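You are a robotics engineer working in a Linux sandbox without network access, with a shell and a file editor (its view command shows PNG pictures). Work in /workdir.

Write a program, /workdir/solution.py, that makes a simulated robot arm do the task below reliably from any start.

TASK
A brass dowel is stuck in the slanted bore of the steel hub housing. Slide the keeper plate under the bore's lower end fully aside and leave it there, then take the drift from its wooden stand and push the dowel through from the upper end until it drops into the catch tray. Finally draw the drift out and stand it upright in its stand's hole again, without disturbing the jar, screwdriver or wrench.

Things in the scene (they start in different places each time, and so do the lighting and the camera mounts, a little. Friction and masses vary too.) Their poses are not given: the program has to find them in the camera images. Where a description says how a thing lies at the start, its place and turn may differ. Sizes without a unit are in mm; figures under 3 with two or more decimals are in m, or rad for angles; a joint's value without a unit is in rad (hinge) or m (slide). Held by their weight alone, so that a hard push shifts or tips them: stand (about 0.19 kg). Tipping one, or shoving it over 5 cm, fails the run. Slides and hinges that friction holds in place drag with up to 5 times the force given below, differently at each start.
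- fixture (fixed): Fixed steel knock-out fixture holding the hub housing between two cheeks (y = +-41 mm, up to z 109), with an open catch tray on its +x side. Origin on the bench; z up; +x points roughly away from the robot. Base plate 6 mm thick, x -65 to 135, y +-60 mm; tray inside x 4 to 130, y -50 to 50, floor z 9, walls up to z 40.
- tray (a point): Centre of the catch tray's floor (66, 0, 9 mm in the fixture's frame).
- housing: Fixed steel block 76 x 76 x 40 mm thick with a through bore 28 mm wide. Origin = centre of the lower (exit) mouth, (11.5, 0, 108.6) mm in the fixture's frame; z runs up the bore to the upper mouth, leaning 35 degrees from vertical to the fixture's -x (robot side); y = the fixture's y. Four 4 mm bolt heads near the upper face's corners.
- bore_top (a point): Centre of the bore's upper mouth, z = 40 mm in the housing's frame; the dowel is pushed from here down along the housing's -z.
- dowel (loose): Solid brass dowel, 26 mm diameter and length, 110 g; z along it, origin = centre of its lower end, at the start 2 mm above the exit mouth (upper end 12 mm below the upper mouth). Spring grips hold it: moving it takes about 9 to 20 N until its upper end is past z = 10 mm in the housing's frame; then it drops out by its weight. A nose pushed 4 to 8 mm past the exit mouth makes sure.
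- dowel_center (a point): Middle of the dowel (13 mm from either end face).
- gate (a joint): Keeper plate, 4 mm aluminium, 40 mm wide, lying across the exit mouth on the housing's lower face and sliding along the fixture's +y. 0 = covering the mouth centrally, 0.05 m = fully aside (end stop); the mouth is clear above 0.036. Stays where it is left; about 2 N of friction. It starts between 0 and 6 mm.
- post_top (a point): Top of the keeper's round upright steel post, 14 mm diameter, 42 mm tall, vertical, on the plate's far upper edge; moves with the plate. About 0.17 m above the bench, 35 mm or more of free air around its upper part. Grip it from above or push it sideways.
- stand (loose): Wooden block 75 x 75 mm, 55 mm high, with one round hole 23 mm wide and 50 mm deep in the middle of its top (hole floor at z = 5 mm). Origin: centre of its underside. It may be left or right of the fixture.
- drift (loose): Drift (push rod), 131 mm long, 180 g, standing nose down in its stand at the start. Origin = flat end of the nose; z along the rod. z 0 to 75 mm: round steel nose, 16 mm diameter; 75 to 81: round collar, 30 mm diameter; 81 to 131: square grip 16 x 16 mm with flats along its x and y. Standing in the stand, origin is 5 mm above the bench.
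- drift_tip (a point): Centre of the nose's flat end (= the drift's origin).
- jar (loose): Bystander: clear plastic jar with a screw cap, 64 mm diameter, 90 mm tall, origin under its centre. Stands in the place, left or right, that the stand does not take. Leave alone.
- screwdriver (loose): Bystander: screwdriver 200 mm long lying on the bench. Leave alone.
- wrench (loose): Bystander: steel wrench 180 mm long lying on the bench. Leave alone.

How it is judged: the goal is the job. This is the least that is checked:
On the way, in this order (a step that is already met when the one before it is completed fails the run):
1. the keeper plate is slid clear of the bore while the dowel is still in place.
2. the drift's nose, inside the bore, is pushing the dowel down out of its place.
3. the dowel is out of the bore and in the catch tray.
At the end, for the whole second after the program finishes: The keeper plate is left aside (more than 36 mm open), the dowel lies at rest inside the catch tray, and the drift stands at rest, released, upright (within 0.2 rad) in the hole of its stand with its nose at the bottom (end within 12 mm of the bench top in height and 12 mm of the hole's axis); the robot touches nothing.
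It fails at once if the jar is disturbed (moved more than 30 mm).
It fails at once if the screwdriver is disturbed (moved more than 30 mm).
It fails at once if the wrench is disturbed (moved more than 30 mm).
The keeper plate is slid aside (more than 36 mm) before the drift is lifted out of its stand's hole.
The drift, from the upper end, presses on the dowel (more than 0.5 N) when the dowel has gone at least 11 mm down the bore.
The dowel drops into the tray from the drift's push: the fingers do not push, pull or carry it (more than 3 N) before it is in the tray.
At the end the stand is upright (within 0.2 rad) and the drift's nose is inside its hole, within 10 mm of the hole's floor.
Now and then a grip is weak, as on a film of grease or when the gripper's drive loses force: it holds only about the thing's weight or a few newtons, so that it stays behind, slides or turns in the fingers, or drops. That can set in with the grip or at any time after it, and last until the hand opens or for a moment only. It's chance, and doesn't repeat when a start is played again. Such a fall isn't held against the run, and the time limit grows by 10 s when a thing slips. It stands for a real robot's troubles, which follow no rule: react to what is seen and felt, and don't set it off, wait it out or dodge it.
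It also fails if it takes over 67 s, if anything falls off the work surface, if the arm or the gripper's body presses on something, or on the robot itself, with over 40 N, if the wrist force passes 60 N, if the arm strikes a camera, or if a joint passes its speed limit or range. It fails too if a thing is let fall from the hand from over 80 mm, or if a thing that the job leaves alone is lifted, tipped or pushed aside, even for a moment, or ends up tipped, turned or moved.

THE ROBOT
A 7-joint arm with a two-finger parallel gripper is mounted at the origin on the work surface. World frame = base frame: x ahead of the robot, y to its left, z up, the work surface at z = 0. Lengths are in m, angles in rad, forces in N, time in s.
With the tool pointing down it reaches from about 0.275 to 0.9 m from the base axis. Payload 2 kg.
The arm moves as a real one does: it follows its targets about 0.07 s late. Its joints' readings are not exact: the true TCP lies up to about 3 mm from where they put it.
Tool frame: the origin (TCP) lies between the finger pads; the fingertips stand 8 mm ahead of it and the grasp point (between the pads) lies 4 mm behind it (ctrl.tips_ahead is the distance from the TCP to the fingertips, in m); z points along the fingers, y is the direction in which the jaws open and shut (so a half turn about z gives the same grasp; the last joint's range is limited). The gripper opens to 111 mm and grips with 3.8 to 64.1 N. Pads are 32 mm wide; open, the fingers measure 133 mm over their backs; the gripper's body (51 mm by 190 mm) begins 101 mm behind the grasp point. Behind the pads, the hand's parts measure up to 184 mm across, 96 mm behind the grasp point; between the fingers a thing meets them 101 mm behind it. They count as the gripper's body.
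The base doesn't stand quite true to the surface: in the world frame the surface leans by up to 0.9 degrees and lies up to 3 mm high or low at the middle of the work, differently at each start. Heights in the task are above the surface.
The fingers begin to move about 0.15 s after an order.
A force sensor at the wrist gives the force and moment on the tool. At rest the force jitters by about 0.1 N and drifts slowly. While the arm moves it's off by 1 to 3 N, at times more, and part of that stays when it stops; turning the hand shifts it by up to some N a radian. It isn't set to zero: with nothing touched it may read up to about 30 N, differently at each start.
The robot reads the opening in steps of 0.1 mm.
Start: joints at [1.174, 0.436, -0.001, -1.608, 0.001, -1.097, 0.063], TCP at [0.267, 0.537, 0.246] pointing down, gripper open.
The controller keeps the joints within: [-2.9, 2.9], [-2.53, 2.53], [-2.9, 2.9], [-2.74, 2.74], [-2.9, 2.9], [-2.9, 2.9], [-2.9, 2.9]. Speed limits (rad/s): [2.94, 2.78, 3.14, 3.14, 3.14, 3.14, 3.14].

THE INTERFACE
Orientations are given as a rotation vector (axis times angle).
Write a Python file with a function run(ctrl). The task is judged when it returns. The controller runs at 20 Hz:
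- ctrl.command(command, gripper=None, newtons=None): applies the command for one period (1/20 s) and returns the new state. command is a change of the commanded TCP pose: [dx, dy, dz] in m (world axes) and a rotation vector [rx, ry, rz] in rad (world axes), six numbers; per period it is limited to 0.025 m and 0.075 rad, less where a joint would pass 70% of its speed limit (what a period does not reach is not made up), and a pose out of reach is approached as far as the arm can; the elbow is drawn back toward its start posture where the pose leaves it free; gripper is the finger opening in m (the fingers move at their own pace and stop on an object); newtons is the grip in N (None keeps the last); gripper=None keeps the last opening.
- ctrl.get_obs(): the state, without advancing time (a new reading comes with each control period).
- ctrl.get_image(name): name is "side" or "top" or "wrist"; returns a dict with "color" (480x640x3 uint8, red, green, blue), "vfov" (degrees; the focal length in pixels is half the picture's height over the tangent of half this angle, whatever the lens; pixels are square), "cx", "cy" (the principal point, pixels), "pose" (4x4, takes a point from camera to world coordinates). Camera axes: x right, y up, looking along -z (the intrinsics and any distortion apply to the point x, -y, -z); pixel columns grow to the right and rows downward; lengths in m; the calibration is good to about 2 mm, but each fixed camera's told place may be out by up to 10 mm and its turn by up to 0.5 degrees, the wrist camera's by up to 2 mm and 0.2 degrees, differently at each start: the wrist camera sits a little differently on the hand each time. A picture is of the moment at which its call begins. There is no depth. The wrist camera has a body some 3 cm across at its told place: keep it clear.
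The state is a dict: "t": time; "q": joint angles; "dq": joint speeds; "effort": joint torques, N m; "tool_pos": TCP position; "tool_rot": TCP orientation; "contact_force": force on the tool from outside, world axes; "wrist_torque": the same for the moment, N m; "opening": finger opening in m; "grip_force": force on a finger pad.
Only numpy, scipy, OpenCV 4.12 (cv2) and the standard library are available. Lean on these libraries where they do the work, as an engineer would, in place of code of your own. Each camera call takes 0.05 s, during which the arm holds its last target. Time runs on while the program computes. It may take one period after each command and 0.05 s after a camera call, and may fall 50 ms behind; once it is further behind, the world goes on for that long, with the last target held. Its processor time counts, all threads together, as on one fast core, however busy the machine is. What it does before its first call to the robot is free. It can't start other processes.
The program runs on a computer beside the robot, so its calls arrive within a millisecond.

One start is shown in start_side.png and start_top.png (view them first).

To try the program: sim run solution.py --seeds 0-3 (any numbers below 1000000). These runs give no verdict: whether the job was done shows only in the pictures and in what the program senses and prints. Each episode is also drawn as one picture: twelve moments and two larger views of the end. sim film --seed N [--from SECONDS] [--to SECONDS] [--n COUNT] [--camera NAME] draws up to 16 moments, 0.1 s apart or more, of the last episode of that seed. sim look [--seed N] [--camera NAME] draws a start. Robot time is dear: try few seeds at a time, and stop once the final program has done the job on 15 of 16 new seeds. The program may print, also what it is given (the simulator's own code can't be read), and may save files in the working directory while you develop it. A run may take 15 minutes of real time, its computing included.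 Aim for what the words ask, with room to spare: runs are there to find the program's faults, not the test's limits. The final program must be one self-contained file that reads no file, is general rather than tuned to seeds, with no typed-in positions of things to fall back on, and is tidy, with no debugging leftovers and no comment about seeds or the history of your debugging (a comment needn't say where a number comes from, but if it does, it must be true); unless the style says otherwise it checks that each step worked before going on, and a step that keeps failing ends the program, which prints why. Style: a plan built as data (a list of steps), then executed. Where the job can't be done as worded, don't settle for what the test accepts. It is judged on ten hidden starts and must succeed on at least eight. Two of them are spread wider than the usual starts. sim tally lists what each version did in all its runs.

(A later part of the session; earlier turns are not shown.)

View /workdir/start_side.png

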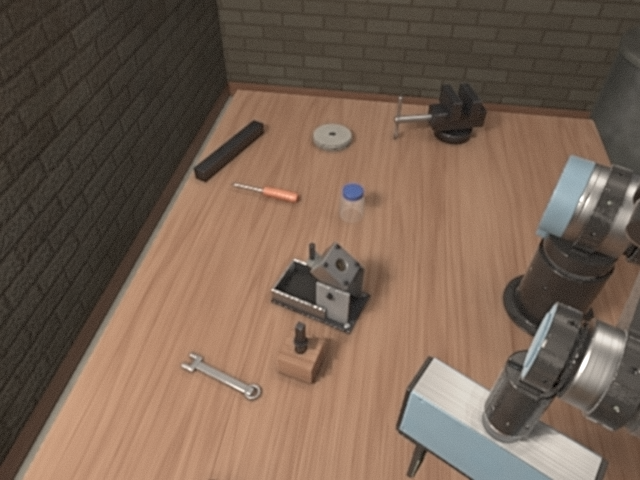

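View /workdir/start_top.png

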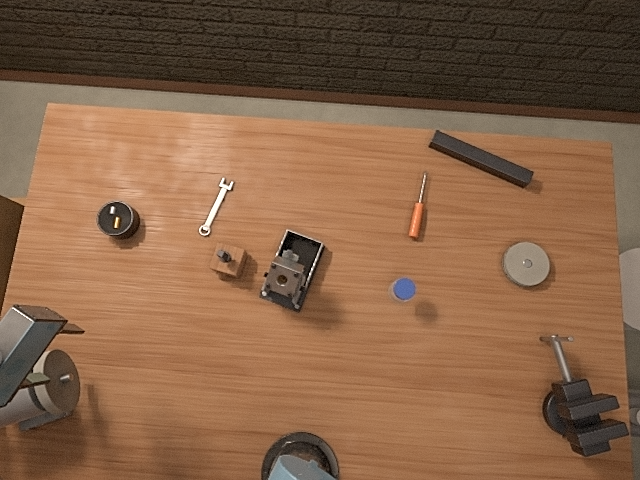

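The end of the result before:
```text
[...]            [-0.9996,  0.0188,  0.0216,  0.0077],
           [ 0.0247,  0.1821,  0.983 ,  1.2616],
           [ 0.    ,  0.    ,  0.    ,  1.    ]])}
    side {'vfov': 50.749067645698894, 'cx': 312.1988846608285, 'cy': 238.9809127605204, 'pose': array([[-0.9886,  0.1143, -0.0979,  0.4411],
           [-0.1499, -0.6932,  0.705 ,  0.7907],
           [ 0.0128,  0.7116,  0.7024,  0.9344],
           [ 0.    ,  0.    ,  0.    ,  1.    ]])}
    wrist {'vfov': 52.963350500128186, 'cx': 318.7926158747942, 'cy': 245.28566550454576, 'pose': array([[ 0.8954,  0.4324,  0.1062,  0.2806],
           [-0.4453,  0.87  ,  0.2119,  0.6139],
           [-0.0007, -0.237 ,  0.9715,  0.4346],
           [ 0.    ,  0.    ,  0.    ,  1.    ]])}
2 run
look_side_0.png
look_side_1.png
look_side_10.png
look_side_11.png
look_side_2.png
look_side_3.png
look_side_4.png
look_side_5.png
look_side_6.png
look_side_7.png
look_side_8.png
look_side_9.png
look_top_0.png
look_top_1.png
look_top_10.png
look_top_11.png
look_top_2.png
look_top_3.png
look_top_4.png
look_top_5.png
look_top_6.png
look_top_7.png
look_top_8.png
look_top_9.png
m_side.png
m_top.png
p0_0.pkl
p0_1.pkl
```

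```bash
cd /workdir; cat > lib0.py <<'E'
import numpy as np,cv2
from scipy.spatial.transform import Rotation as Rot
def proj(im,P):
    T=im['pose'];f=240/np.tan(np.radians(im['vfov'])/2)
    c=(np.asarray(P)-T[:3,3])@T[:3,:3]
    return np.stack([im['cx']+f*c[...,0]/-c[...,2],im['cy']+f*c[...,1]/c[...,2]],-1)
def ray(im,u,v,z):
    T=im['pose'];f=240/np.tan(np.radians(im['vfov'])/2)
    d=T[:3,:3]@[(u-im['cx'])/f,-(v-im['cy'])/f,-1]
    return T[:3,3]+d*(z-T[2,3])/d[2]
E
python3 -c "
from lib0 import *
import pickle
D=pickle.load(open('d/p0_0.pkl','rb'));t=D['top']
print(ray(t,345,233,.141),ray(t,318,261,0),ray(t,357,268,0),ray(t,358,193,.04),ray(t,188,230,.12))
D1=pickle.load(open('d/p0_1.pkl','rb'));t1=D1['top']
print(ray(t1,251,232,.141),ray(t1,245,190,.04),ray(t1,427,282,.12))
for u,v in [(118,224),(523,245),(72,385),(585,385),(40,113),(600,120),(410,190),(165,145),(397,267)]:print(u,v,ray(t,u,v,0.02))
o=[cv2.resize(x[::1,:,::-1],None,fx=4,fy=4,interpolation=cv2.INTER_CUBIC) for x in (t['color'][170:290,150:430],t1['color'][180:320,180:460])]
cv2.imwrite('d/a.png',np.vstack(o))
"
```

View /workdir/d/a.png

```text
[ 0.58309421 -0.07487563  0.141     ] [ 0.53044944 -0.01013138  0.        ] [ 0.51269601 -0.11935495  0.        ] [ 0.71811271 -0.11802131  0.04      ] [0.58732949 0.32334995 0.12      ]
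[0.58516295 0.16634547 0.141     ] [0.72825299 0.20502264 0.04      ] [ 0.46212539 -0.28456118  0.12      ]
118 224 [0.62076581 0.5440382  0.02      ]
523 245 [ 0.58316564 -0.58302265  0.02      ]
72 385 [0.19286371 0.62110259 0.02      ]
585 385 [ 0.20830646 -0.72434865  0.02      ]
40 113 [0.9428497 0.7972089 0.02     ]
600 120 [ 0.96420778 -0.8390105   0.02      ]
410 190 [ 0.736146   -0.26839054  0.02      ]
165 145 [0.8543629  0.43312015 0.02      ]
397 267 [ 0.51491742 -0.22778733  0.02      ]
```

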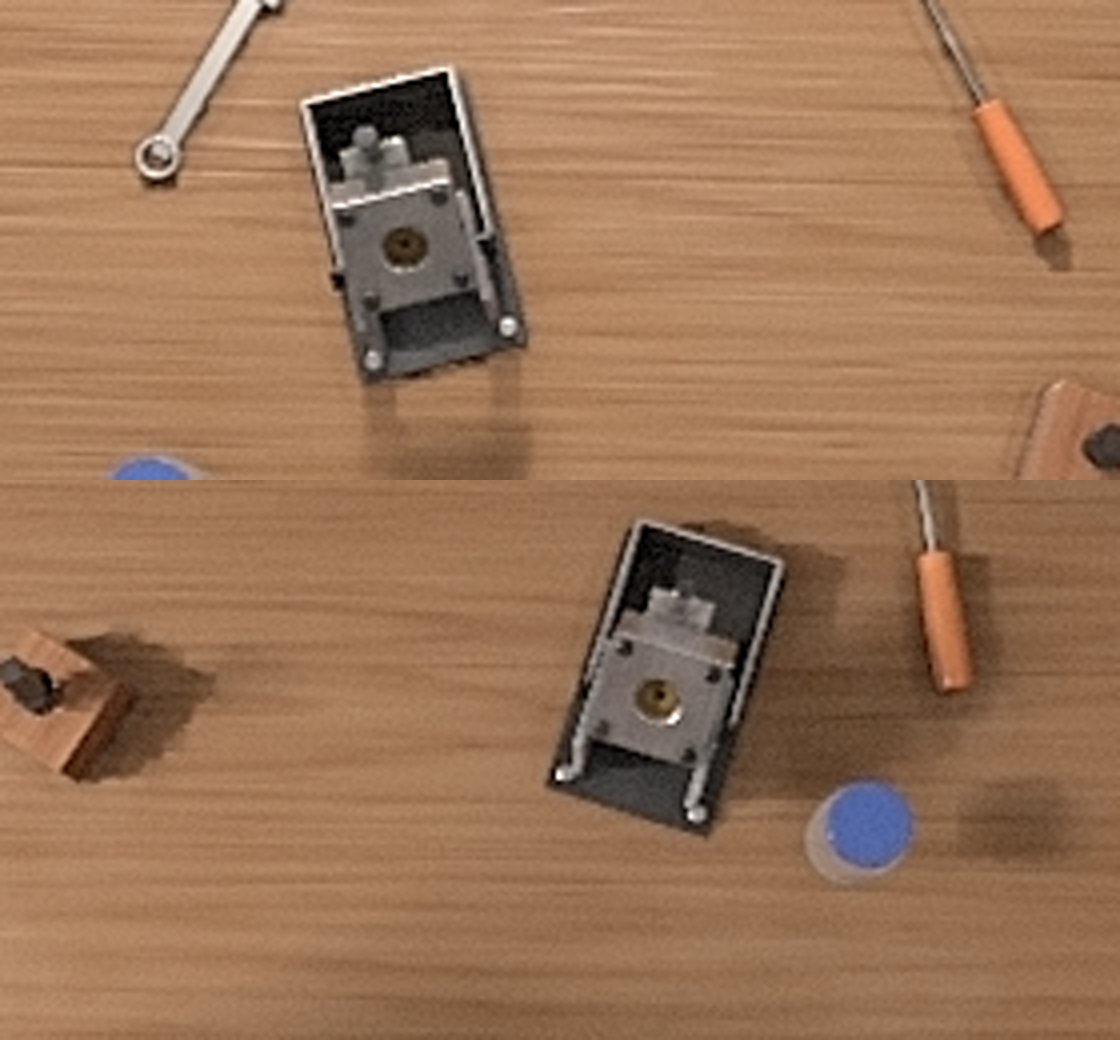

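```bash
cd /workdir; cat >> lib0.py <<'E'
def steel(color):
    c=cv2.GaussianBlur(color.astype(np.float32),(0,0),0.8)
    warm=(c[...,0]-c[...,2])/(c.sum(2)+40)
    wood=np.median(warm[160:400,100:540])
    return np.clip((0.8-warm/wood)/0.45,0,1)
def plan_view(im,img,z,res=0.004,X=(0.2,0.95),Y=(-0.65,0.65)):
    xs=np.arange(*X,res);ys=np.arange(*Y,res)
    P=np.stack(np.broadcast_arrays(xs[:,None],ys[None],z),-1)
    uv=proj(im,P).astype(np.float32)
    return cv2.remap(img,uv[...,0],uv[...,1],cv2.INTER_LINEAR),xs,ys
def coarse(im):
    S=steel(im['color'])
    V,xs,ys=plan_view(im,S,0.025)
    g=np.arange(-36,37)*0.004;gx,gy=np.meshgrid(g,g,indexing='ij')
    best=(-9,)
    for a in np.radians(np.arange(-60,61,3)):
        u=np.abs(gx*np.cos(a)+gy*np.sin(a));v=np.abs(-gx*np.sin(a)+gy*np.cos(a))
        i=(u<.1)&(v<.06);o=(u<.12)&(v<.08)&~i
        r=cv2.filter2D(V,-1,(i/i.sum()-o/o.sum()).astype(np.float32),borderType=cv2.BORDER_CONSTANT)
        k=np.unravel_index(r.argmax(),r.shape)
        if r[k]>best[0]:best=(r[k],xs[k[0]]-.035*np.cos(a),ys[k[1]]-.035*np.sin(a),a)
    c=im['color'].astype(np.float32);L=c[...,0]
    dark=np.clip((0.8-L/cv2.medianBlur(im['color'][...,0].copy(),41))/0.35,0,1).astype(np.float32)
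    Dk=S*dark
    V,xs,ys=plan_view(im,Dk,0.095,0.002);W,_,_=plan_view(im,S,0.07,0.002)
    g=np.arange(-25,26)*0.002;r=np.hypot(*np.meshgrid(g,g))
    i=r<.013;o=(r>.028)&(r<.045)
    R=cv2.filter2D(V,-1,(i/i.sum()).astype(np.float32))-2*cv2.filter2D(W,-1,(o/o.sum()).astype(np.float32))
    k=np.unravel_index(R.argmax(),R.shape);s=R[k];R2=R.copy();cv2.circle(R2,(int(k[1]),int(k[0])),25,-1,-1)
    return best,(s,xs[k[0]],ys[k[1]],R2.max())
E
python3 -c "
from lib0 import *
import pickle,time
t=pickle.load(open('d/p0_1.pkl','rb'))['top']
O=[]
for i in range(12):
  t['color']=cv2.imread(f'd/look_top_{i}.png')[...,::-1].copy();t0=time.time();f,d=coarse(t);print(i,np.round(f,3),np.round(d,3),round(time.time()-t0,2))
  o=(steel(t['color'])*255).astype(np.uint8);o=cv2.cvtColor(o,cv2.COLOR_GRAY2BGR)
  for p in ([f[1],f[2],0],[d[1],d[2],.095]):cv2.circle(o,tuple(proj(t,p).astype(int)),3,(0,0,255),-1)
  O.append(o[100:400])
cv2.imwrite('d/a.png',np.vstack([np.hstack(O[i*3:i*3+3]) for i in range(4)]))
"
```

View /workdir/d/a.png

```text
0 [ 0.853  0.591 -0.075 -0.314] [0.137 0.604 0.36  0.099] 0.2
1 [0.815 0.598 0.173 0.262] [ 0.432  0.468 -0.294  0.371] 0.18
2 [ 0.808  0.598 -0.079 -0.209] [ 0.299  0.836 -0.594  0.166] 0.18
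3 [ 0.853  0.597 -0.08   0.052] [0.236 0.538 0.212 0.175] 0.18
4 [ 0.827  0.53   0.113 -0.209] [ 0.373  0.81  -0.53   0.268] 0.19
5 [ 0.841  0.533  0.002 -0.105] [0.75  0.324 0.638 0.524] 0.22
6 [ 0.645  0.549 -0.    -0.052] [ 0.389  0.814 -0.536  0.247] 0.23
7 [ 0.848  0.622 -0.049 -0.262] [ 0.539  0.75  -0.59   0.44 ] 0.22
8 [0.873 0.465 0.025 0.157] [ 0.385  0.802 -0.55   0.217] 0.18
9 [ 0.851  0.517 -0.143  0.157] [ 0.318  0.2   -0.616  0.223] 0.18
10 [ 0.767  0.535 -0.143 -0.314] [ 0.347  0.756 -0.594  0.172] 0.17
11 [ 0.854  0.55  -0.105 -0.262] [ 0.39   0.842 -0.568  0.32 ] 0.18
```

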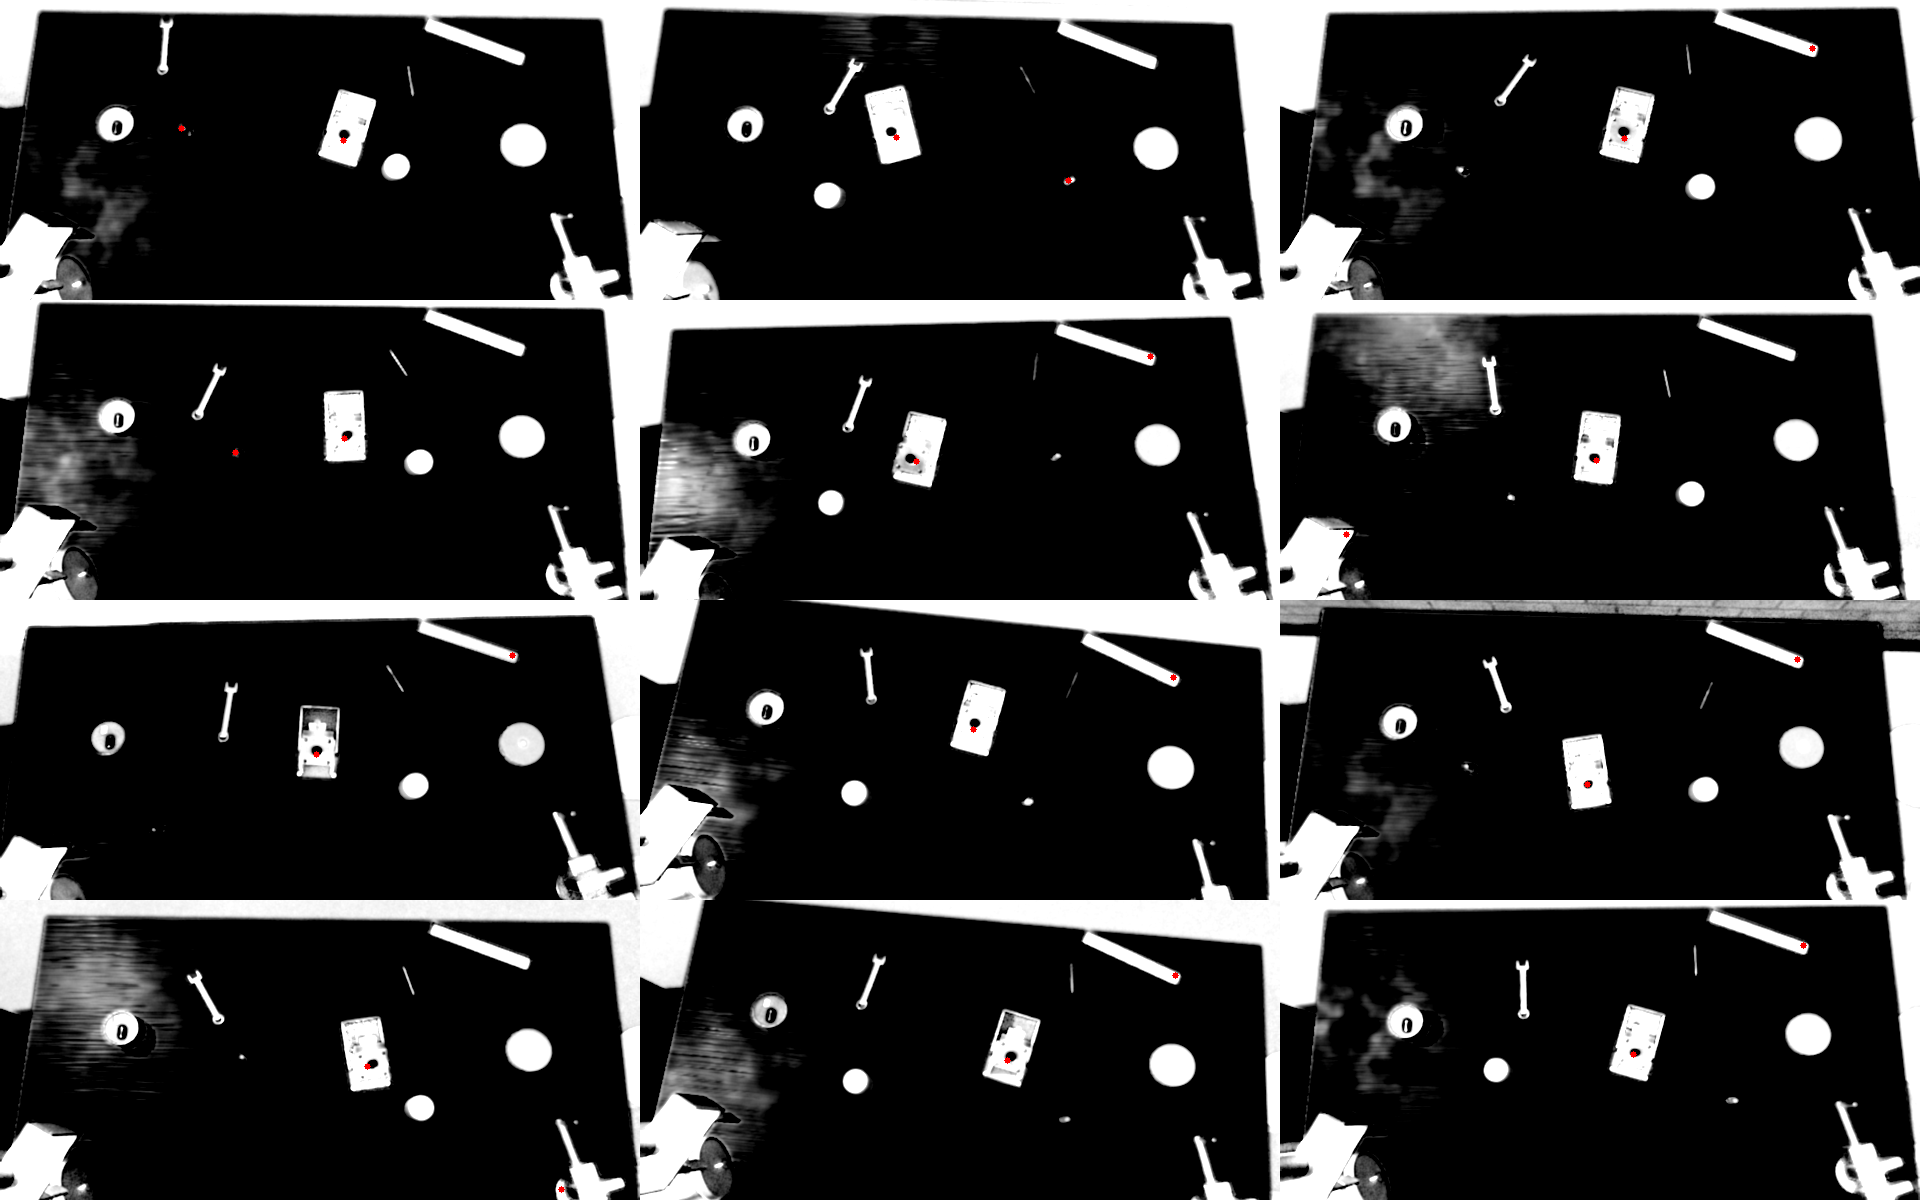

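```bash
cd /workdir; python3 - <<'E'
s=open('lib0.py').read()
a=s.index("    c=im['color'].astype(np.float32);L");b=s.index("    k=np.unravel_index(R.argmax()")
s=s[:a]+'''    L=im['color'][...,0].copy()
    dark=np.clip((0.75-L/np.maximum(cv2.medianBlur(L,41),1))/0.35,0,1).astype(np.float32)
    V,xs,ys=plan_view(im,dark,0.095,0.002);W,_,_=plan_view(im,S,0.095,0.002)
    g=np.arange(-25,26)*0.002;r=np.hypot(*np.meshgrid(g,g))
    i=r<.013;o=(r>.032)&(r<.042)
    R=cv2.filter2D(V,-1,(i/i.sum()).astype(np.float32))-cv2.dilate(cv2.blur(W,(7,7)),o.astype(np.uint8))-cv2.filter2D(V,-1,(o/o.sum()).astype(np.float32))
'''+s[b:]
open('lib0.py','w').write(s)
E
python3 -c "
from lib0 import *
import pickle,time
t=pickle.load(open('d/p0_1.pkl','rb'))['top']
for i in range(12):
  t['color']=cv2.imread(f'd/look_top_{i}.png')[...,::-1].copy();t0=time.time();f,d=coarse(t);print(i,np.round(f,3),np.round(d,3),round(time.time()-t0,2))
"
cat > probe1.py <<'E'
import sys,os,pickle
exec(open('lib0.py').read())
np.set_printoptions(precision=4,suppress=True)
def down(yaw,tilt=0): return Rot.from_euler('z',yaw)*Rot.from_euler('y',-tilt)*Rot.from_euler('x',np.pi)
class A:
    def __init__(s,c):
        s.c=c;s.o=c.get_obs();s.p=s.o['tool_pos'].copy();s.R=Rot.from_rotvec(s.o['tool_rot']);s.log=[]
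    def step(s,p,R,**k):
        s.o=s.c.command(np.r_[p-s.p,(R*s.R.inv()).as_rotvec()],**k);s.p=p;s.R=R;s.log.append((s.o,p))
    def move(s,p,R,v=.3,w=.9,**k):
        p=np.array(p);p0,R0=s.p,s.R;rv=(R*R0.inv()).as_rotvec()
        n=int(max(np.linalg.norm(p-p0)/v,np.linalg.norm(rv)/w,.25)*1.5*20)+1
        for i in range(1,n+1):
            u=i/n;u=u*u*(3-2*u);s.step(p0+u*(p-p0),Rot.from_rotvec(u*rv)*R0,**k)
        for i in range(5):
            s.step(p,R)
        print(round(s.o['t'],2),'err',(s.o['tool_pos']-p)*1e3,np.degrees((Rot.from_rotvec(s.o['tool_rot'])*R.inv()).magnitude()).round(2),'q',s.o['q'].round(2),'F',s.o['contact_force'].round(1))
def run(ctrl):
    D={n:ctrl.get_image(n) for n in ['top','side']}
    (_,fx,fy,a),(_,dx,dy,_)=coarse(D['top']);D['coarse']=(fx,fy,a,dx,dy);print(D['coarse'])
    A_=A(ctrl);F=Rot.from_euler('z',a);o=np.array([fx,fy,0])
    def shot(n):
        D[n]=ctrl.get_image('wrist');D[n]['obs']=A_.o
    A_.move(o+F.apply([0.03,0,.24]),down(a));shot('f0')
    A_.move(o+F.apply([-.075,0,.235]),down(a,np.radians(35)));shot('f1')
    b=np.arctan2(dy,dx)
    A_.move([dx,dy,.24],down(b));shot('s0')
    A_.move([dx-.04*np.cos(b),dy-.04*np.sin(b),.17],down(b));shot('s1')
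    D['log']=A_.log
    pickle.dump(D,open('d/p1_%d.pkl'%abs(int(D['top']['pose'][0,3]*1e5)),'wb'))
E
sim run probe1.py --seeds 0-3; ls d/p1*
```

```text
0 [ 0.853  0.591 -0.075 -0.314] [0.804 0.596 0.344 0.676] 0.24
1 [0.815 0.598 0.173 0.262] [ 0.817  0.466 -0.29   0.292] 0.21
2 [ 0.808  0.598 -0.079 -0.209] [0.717 0.488 0.342 0.599] 0.19
3 [ 0.853  0.597 -0.08   0.052] [0.899 0.534 0.204 0.331] 0.23
4 [ 0.827  0.53   0.113 -0.209] [ 0.681  0.528 -0.26   0.322] 0.2
5 [ 0.841  0.533  0.002 -0.105] [0.923 0.42  0.216 0.482] 0.19
6 [ 0.645  0.549 -0.    -0.052] [0.816 0.336 0.398 0.306] 0.2
7 [ 0.848  0.622 -0.049 -0.262] [ 0.642  0.412 -0.186  0.146] 0.19
8 [0.873 0.465 0.025 0.157] [0.819 0.496 0.328 0.694] 0.19
9 [ 0.851  0.517 -0.143  0.157] [0.877 0.52  0.188 0.371] 0.19
10 [ 0.767  0.535 -0.143 -0.314] [ 0.451  0.37  -0.274  0.139] 0.18
11 [ 0.854  0.55  -0.105 -0.262] [ 0.67   0.418 -0.348  0.304] 0.18
seed 0: ran (9.87 s, 0.12 s of it while the program computed)
  peaks (forces smoothed over 0.04 s; joint_speed as a share of its limit): {'wrist_N': 2.02, 'joint_speed': 0.54}
  printed:
    (np.float64(0.5907130219296699), np.float64(-0.07518440519687636), np.float64(-0.3141592653589793), np.float64(0.5960000000000003), np.float64(0.34400000000000086))
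    4.08 err [0.2368 1.3595 0.0744] 0.08 q [ 0.08  0.54 -0.23 -1.49  0.13 -1.12  0.14] F [ 11.    8.8 -22.9]
    5.42 err [0.413  0.7137 0.0356] 0.06 q [ 0.84  0.33 -0.79 -2.24 -0.22 -0.11  0.67] F [ 10.3   8.5 -20.4]
    7.78 err [0.492  0.3231 0.816 ] 0.1 q [ 0.55  0.59  0.04 -1.37 -0.02 -1.19  0.07] F [  9.7  12.7 -23.1]
    8.53 err [0.8921 0.6672 1.4343] 0.16 q [ 0.57  0.58  0.02 -1.56 -0.01 -0.99  0.07] F [  9.7  12.8 -22.9]
seed 1: ran (9.02 s, 0.12 s of it while the program computed)
  peaks (forces smoothed over 0.04 s; joint_speed as a share of its limit): {'wrist_N': 2.05, 'joint_speed': 0.45}
  printed:
    (np.float64(0.594192596079883), np.float64(0.16494133342141248), np.float64(0.2617993877991494), np.float64(0.46800000000000025), np.float64(-0.2899999999999997))
    3.08 err [-0.1195  1.3164  0.0788] 0.1 q [ 0.42  0.55 -0.14 -1.45  0.08 -1.14  0.  ] F [ -0.7 -13.4  -6. ]
    4.42 err [0.3636 0.3835 0.851 ] 0.08 q [ 0.74  0.19 -0.38 -2.24 -0.01 -0.12  0.13] F [ -1.5 -14.3  -6.9]
    6.92 err [0.7978 1.2108 0.6369] 0.13 q [-0.26  0.43 -0.3  -1.68  0.15 -1.05 -0.06] F [ -3.  -11.6  -5.9]
    7.67 err [ 0.4955 -0.1258  0.3822] 0.05 q [-0.29  0.44 -0.26 -1.86  0.14 -0.86 -0.06] F [ -2.8 -12.4  -6.1]
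seed 2: ran (9.65 s, 0.1 s of it while the program computed)
  peaks (forces smoothed over 0.04 s; joint_speed as a share of its limit): {'wrist_N': 2.06, 'joint_speed': 0.54}
  printed:
    (np.float64(0.594192596079883), np.float64(-0.04494133342141127), np.float64(-0.2617993877991494), np.float64(0.48800000000000027), np.float64(0.3680000000000009))
    3.9 err [0.2002 1.402  0.0649] 0.09 q [ 0.12  0.54 -0.22 -1.49  0.13 -1.12  0.14] F [ -2.1  -5.6 -19.5]
    5.25 err [0.3939 0.7474 0.0298] 0.06 q [ 0.89  0.33 -0.79 -2.24 -0.23 -0.11  0.68] F [ -1.8  -5.9 -19.6]
    7.55 err [0.4642 0.33   0.5912] 0.09 q [ 0.72  0.46 -0.02 -1.58  0.01 -1.1   0.05] F [ -0.8  -5.7 -19.6]
    8.3 err [0.612  0.8532 0.851 ] 0.11 q [ 0.74  0.48 -0.03 -1.76  0.02 -0.9   0.05] F [ -0.8  -5.3 -19.4]
seed 3: ran (9.27 s, 0.12 s of it while the program computed)
  peaks (forces smoothed over 0.04 s; joint_speed as a share of its limit): {'wrist_N': 2.12, 'joint_speed': 0.58}
  printed:
    (np.float64(0.5690479662835902), np.float64(-0.08783175846850255), np.float64(0.05235987755982989), np.float64(0.5100000000000002), np.float64(0.19800000000000073))
    4.03 err [0.3868 1.3726 0.4585] 0.09 q [ 0.07  0.5  -0.21 -1.55  0.11 -1.1  -0.23] F [ 6.7 -1.2  0.2]
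    5.38 err [-0.0642  0.8396  0.906 ] 0.13 q [-0.16  0.07 -0.09 -2.27  0.7  -0.28 -0.93] F [ 6.9 -1.   0.7]
    7.17 err [0.1893 0.1981 0.6816] 0.11 q [ 0.41  0.35  0.03 -1.76 -0.01 -1.03  0.08] F [ 6.4 -1.2  0. ]
    7.92 err [0.9431 0.6559 1.4081] 0.17 q [ 0.45  0.37 -0.   -1.93  0.   -0.84  0.07] F [ 6.7 -1.   0.4]
seed 0 drawn, picture: /workdir/pics/film_6_0.png
seed 1 drawn, picture: /workdir/pics/film_6_1.png
seed 2 drawn, picture: /workdir/pics/film_6_2.png
seed 3 drawn, picture: /workdir/pics/film_6_3.png
4 run
d/p1_33770.pkl
d/p1_34565.pkl
d/p1_35022.pkl
d/p1_35537.pkl
```

```bash
cd /workdir; python3 -c "
from lib0 import *
import pickle,glob
R=[]
for f in sorted(glob.glob('d/p1_*')):
  D=pickle.load(open(f,'rb'));R.append(np.vstack([D[n]['color'][...,::-1] for n in ['f0','f1','s0','s1']]))
cv2.imwrite('d/a.png',np.hstack(R[:3]))
"
```

View /workdir/d/a.png

View /workdir/pics/film_6_0.png

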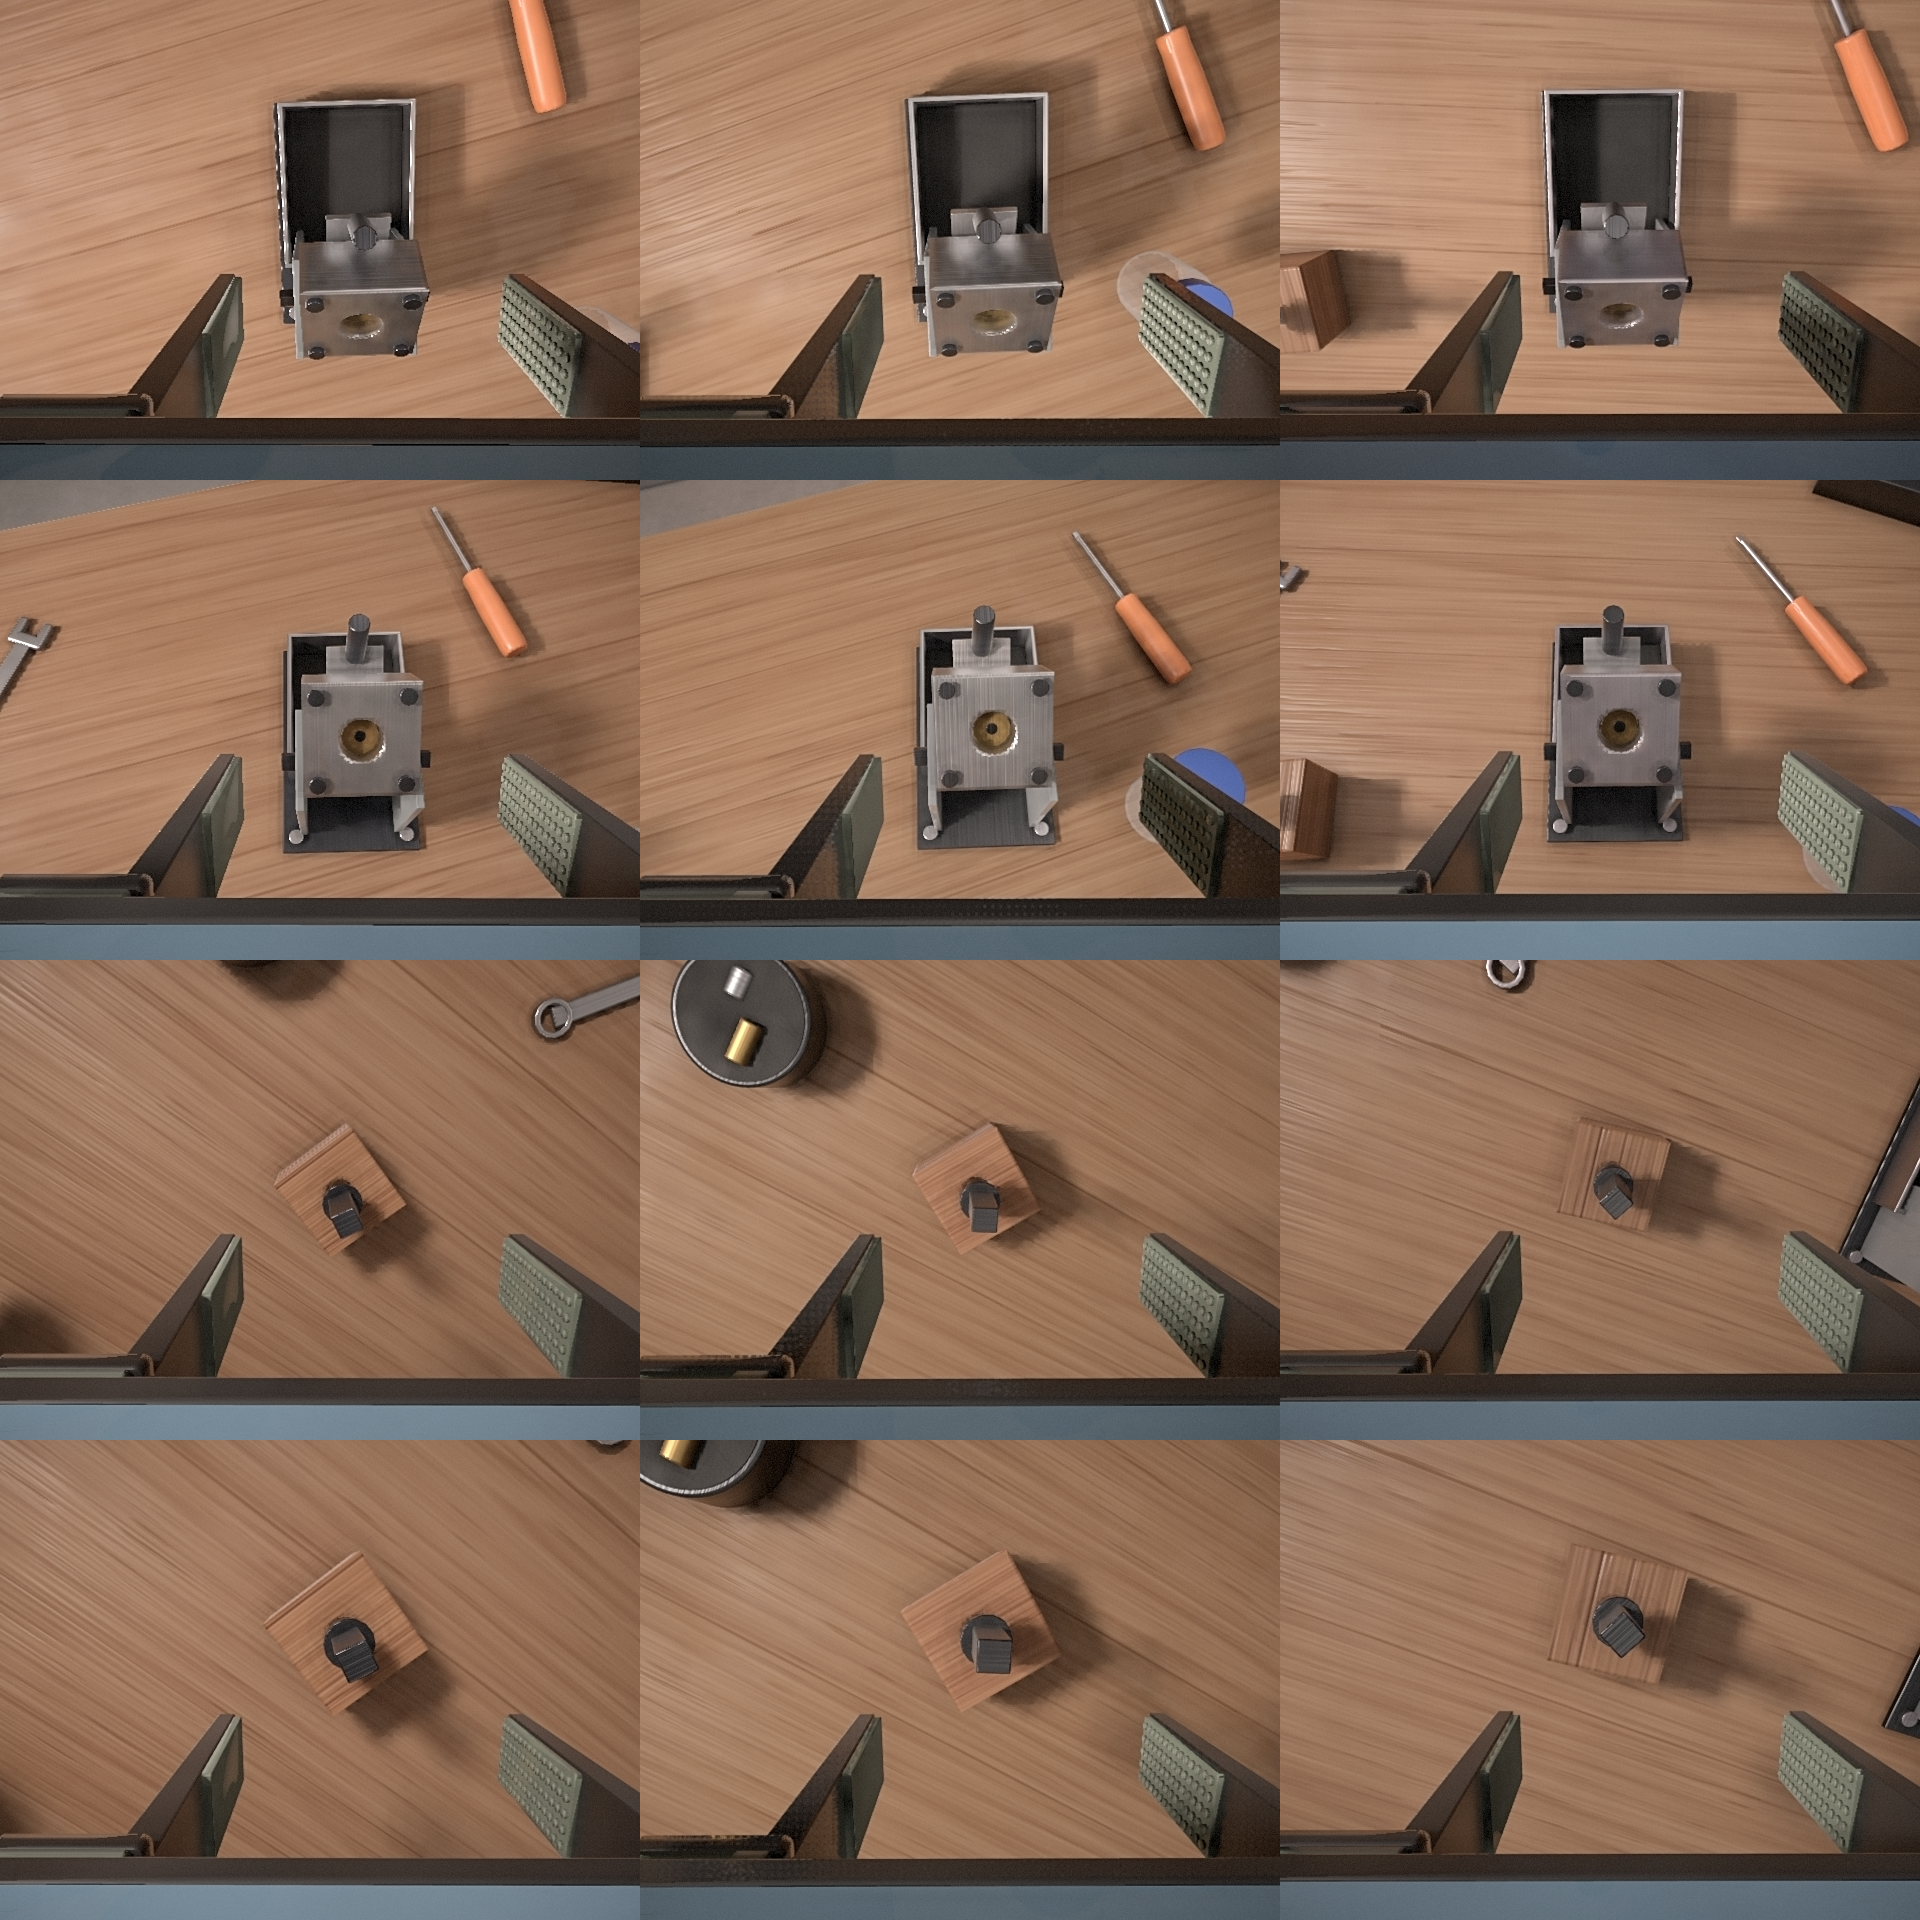

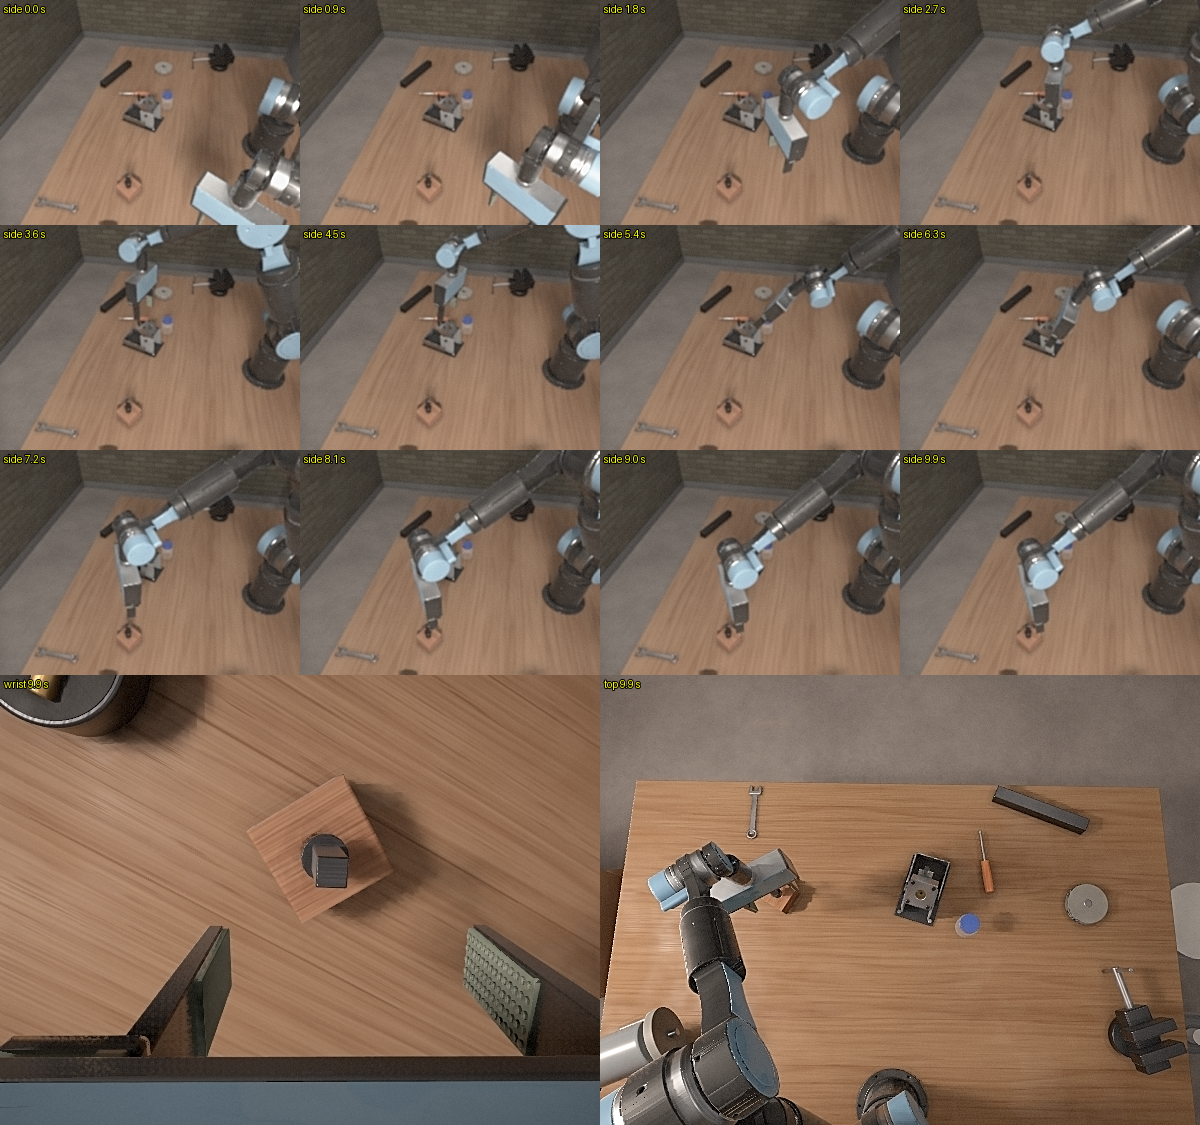

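```bash
cd /workdir; python3 -c "
from lib0 import *
import pickle,glob
D=pickle.load(open('d/p1_35022.pkl','rb'))
up=lambda x:cv2.resize(x[...,::-1],None,fx=4,fy=4,interpolation=cv2.INTER_CUBIC)
cv2.imwrite('d/a.png',np.hstack([up(D['f0']['color'][80:380,245:425]),up(D['f1']['color'][80:380,245:425])]))
for f in sorted(glob.glob('d/p1_*')):
  D=pickle.load(open(f,'rb'));im=D['f1'];o=im['obs'];T=np.eye(4);T[:3,:3]=Rot.from_rotvec(o['tool_rot']).as_matrix();T[:3,3]=o['tool_pos']
  print(f,D['coarse']);print((np.linalg.inv(T)@im['pose']).round(4))
L=D['log']
for o,p in L[60:110:2]:print(round(o['t'],2),((o['tool_pos']-p)*1e3).round(1),o['contact_force'].round(1),o['wrist_torque'].round(3))
"
```

View /workdir/d/a.png

```text
d/p1_33770.pkl (np.float64(0.594192596079883), np.float64(-0.04494133342141127), np.float64(-0.2617993877991494), np.float64(0.48800000000000027), np.float64(0.3680000000000009))
[[-7.000e-04  9.717e-01  2.363e-01  7.450e-02]
 [ 1.000e+00  6.000e-04  8.000e-04 -2.150e-02]
 [ 6.000e-04  2.363e-01 -9.717e-01 -1.885e-01]
 [ 0.000e+00  0.000e+00  0.000e+00  1.000e+00]]
d/p1_34565.pkl (np.float64(0.5907130219296699), np.float64(-0.07518440519687636), np.float64(-0.3141592653589793), np.float64(0.5960000000000003), np.float64(0.34400000000000086))
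[[-7.000e-04  9.717e-01  2.363e-01  7.450e-02]
 [ 1.000e+00  6.000e-04  8.000e-04 -2.150e-02]
 [ 6.000e-04  2.363e-01 -9.717e-01 -1.885e-01]
 [ 0.000e+00  0.000e+00  0.000e+00  1.000e+00]]
d/p1_35022.pkl (np.float64(0.5690479662835902), np.float64(-0.08783175846850255), np.float64(0.05235987755982989), np.float64(0.5100000000000002), np.float64(0.19800000000000073))
[[-7.000e-04  9.717e-01  2.363e-01  7.450e-02]
 [ 1.000e+00  6.000e-04  8.000e-04 -2.150e-02]
 [ 6.000e-04  2.363e-01 -9.717e-01 -1.885e-01]
 [ 0.000e+00  0.000e+00  0.000e+00  1.000e+00]]
d/p1_35537.pkl (np.float64(0.594192596079883), np.float64(0.16494133342141248), np.float64(0.2617993877991494), np.float64(0.46800000000000025), np.float64(-0.2899999999999997))
[[-7.000e-04  9.717e-01  2.363e-01  7.450e-02]
 [ 1.000e+00  6.000e-04  8.000e-04 -2.150e-02]
 [ 6.000e-04  2.363e-01 -9.717e-01 -1.885e-01]
 [ 0.000e+00  0.000e+00  0.000e+00  1.000e+00]]
3.33 [ 6.5  1.6 -2.2] [  0.4 -12.9  -6.6] [-0.043  0.024 -0.223]
3.42 [ 8.2  1.6 -3. ] [  1.5 -13.   -5.9] [-0.061  0.127 -0.221]
3.52 [ 9.4  1.5 -1.4] [ -2.8 -13.2  -6.6] [-0.069  0.222 -0.236]
3.62 [9.7 2.  0.2] [ -0.4 -13.9  -7.8] [-0.07   0.334 -0.234]
3.73 [9.3 2.2 1.2] [ -0.1 -13.   -7.6] [-0.085  0.452 -0.234]
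3.83 [8.2 2.1 1.8] [ -1.3 -14.   -7.1] [-0.099  0.553 -0.235]
3.92 [6.5 1.7 2.1] [ -3.6 -13.9  -8.9] [-0.106  0.661 -0.231]
4.03 [4.1 1.1 2.1] [ -3.4 -13.5  -7.7] [-0.11   0.726 -0.23 ]
4.12 [0.8 0.5 1.4] [ -2.5 -14.4  -7.3] [-0.117  0.782 -0.236]
4.22 [-2.8  0.7  0.5] [ -2.5 -14.5  -8.1] [-0.132  0.823 -0.233]
4.33 [-1.5  1.8  0.9] [ -1.5 -13.5  -7.3] [-0.058  0.729 -0.205]
4.42 [0.4 0.4 0.9] [ -1.5 -14.3  -6.9] [-0.096  0.71  -0.239]
4.58 [0.9 1.8 0.3] [ -1.1 -13.2  -6.8] [-0.039  0.707 -0.191]
4.67 [ 0.6  5.  -0.9] [ -1.4 -14.2  -7.8] [-0.057  0.728 -0.204]
4.78 [ 0.6  8.5 -1.1] [ -1.5 -13.6  -7.2] [-0.04   0.719 -0.198]
4.88 [ 1.1 10.9 -0.6] [ -1.1 -13.1  -6.8] [-0.043  0.694 -0.21 ]
4.97 [ 1.5 12.6 -0.1] [ -2.4 -13.9  -6.1] [-0.03   0.689 -0.203]
5.08 [ 1.8 14.   0.2] [ -2.9 -12.7  -7.2] [-0.017  0.656 -0.222]
5.17 [ 2.1 15.1  0.5] [ -2.3 -14.3  -6.7] [-0.014  0.636 -0.216]
5.28 [ 2.3 16.7  0.8] [ -1.8 -13.9  -7.8] [ 0.006  0.612 -0.224]
5.38 [ 2.7 18.1  1.6] [ -2.9 -13.4  -8.9] [ 0.025  0.561 -0.224]
5.47 [ 2.8 18.5  1.8] [ -2.5 -13.2  -6.7] [ 0.028  0.526 -0.222]
5.58 [ 2.9 18.6  1.7] [ -0.6 -12.4  -6.9] [ 0.028  0.481 -0.222]
5.67 [ 2.9 18.4  1.6] [ -2.  -12.7  -7.2] [ 0.027  0.428 -0.217]
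5.78 [ 2.8 17.8  1.5] [ -2.9 -11.7  -7. ] [ 0.034  0.389 -0.224]
```

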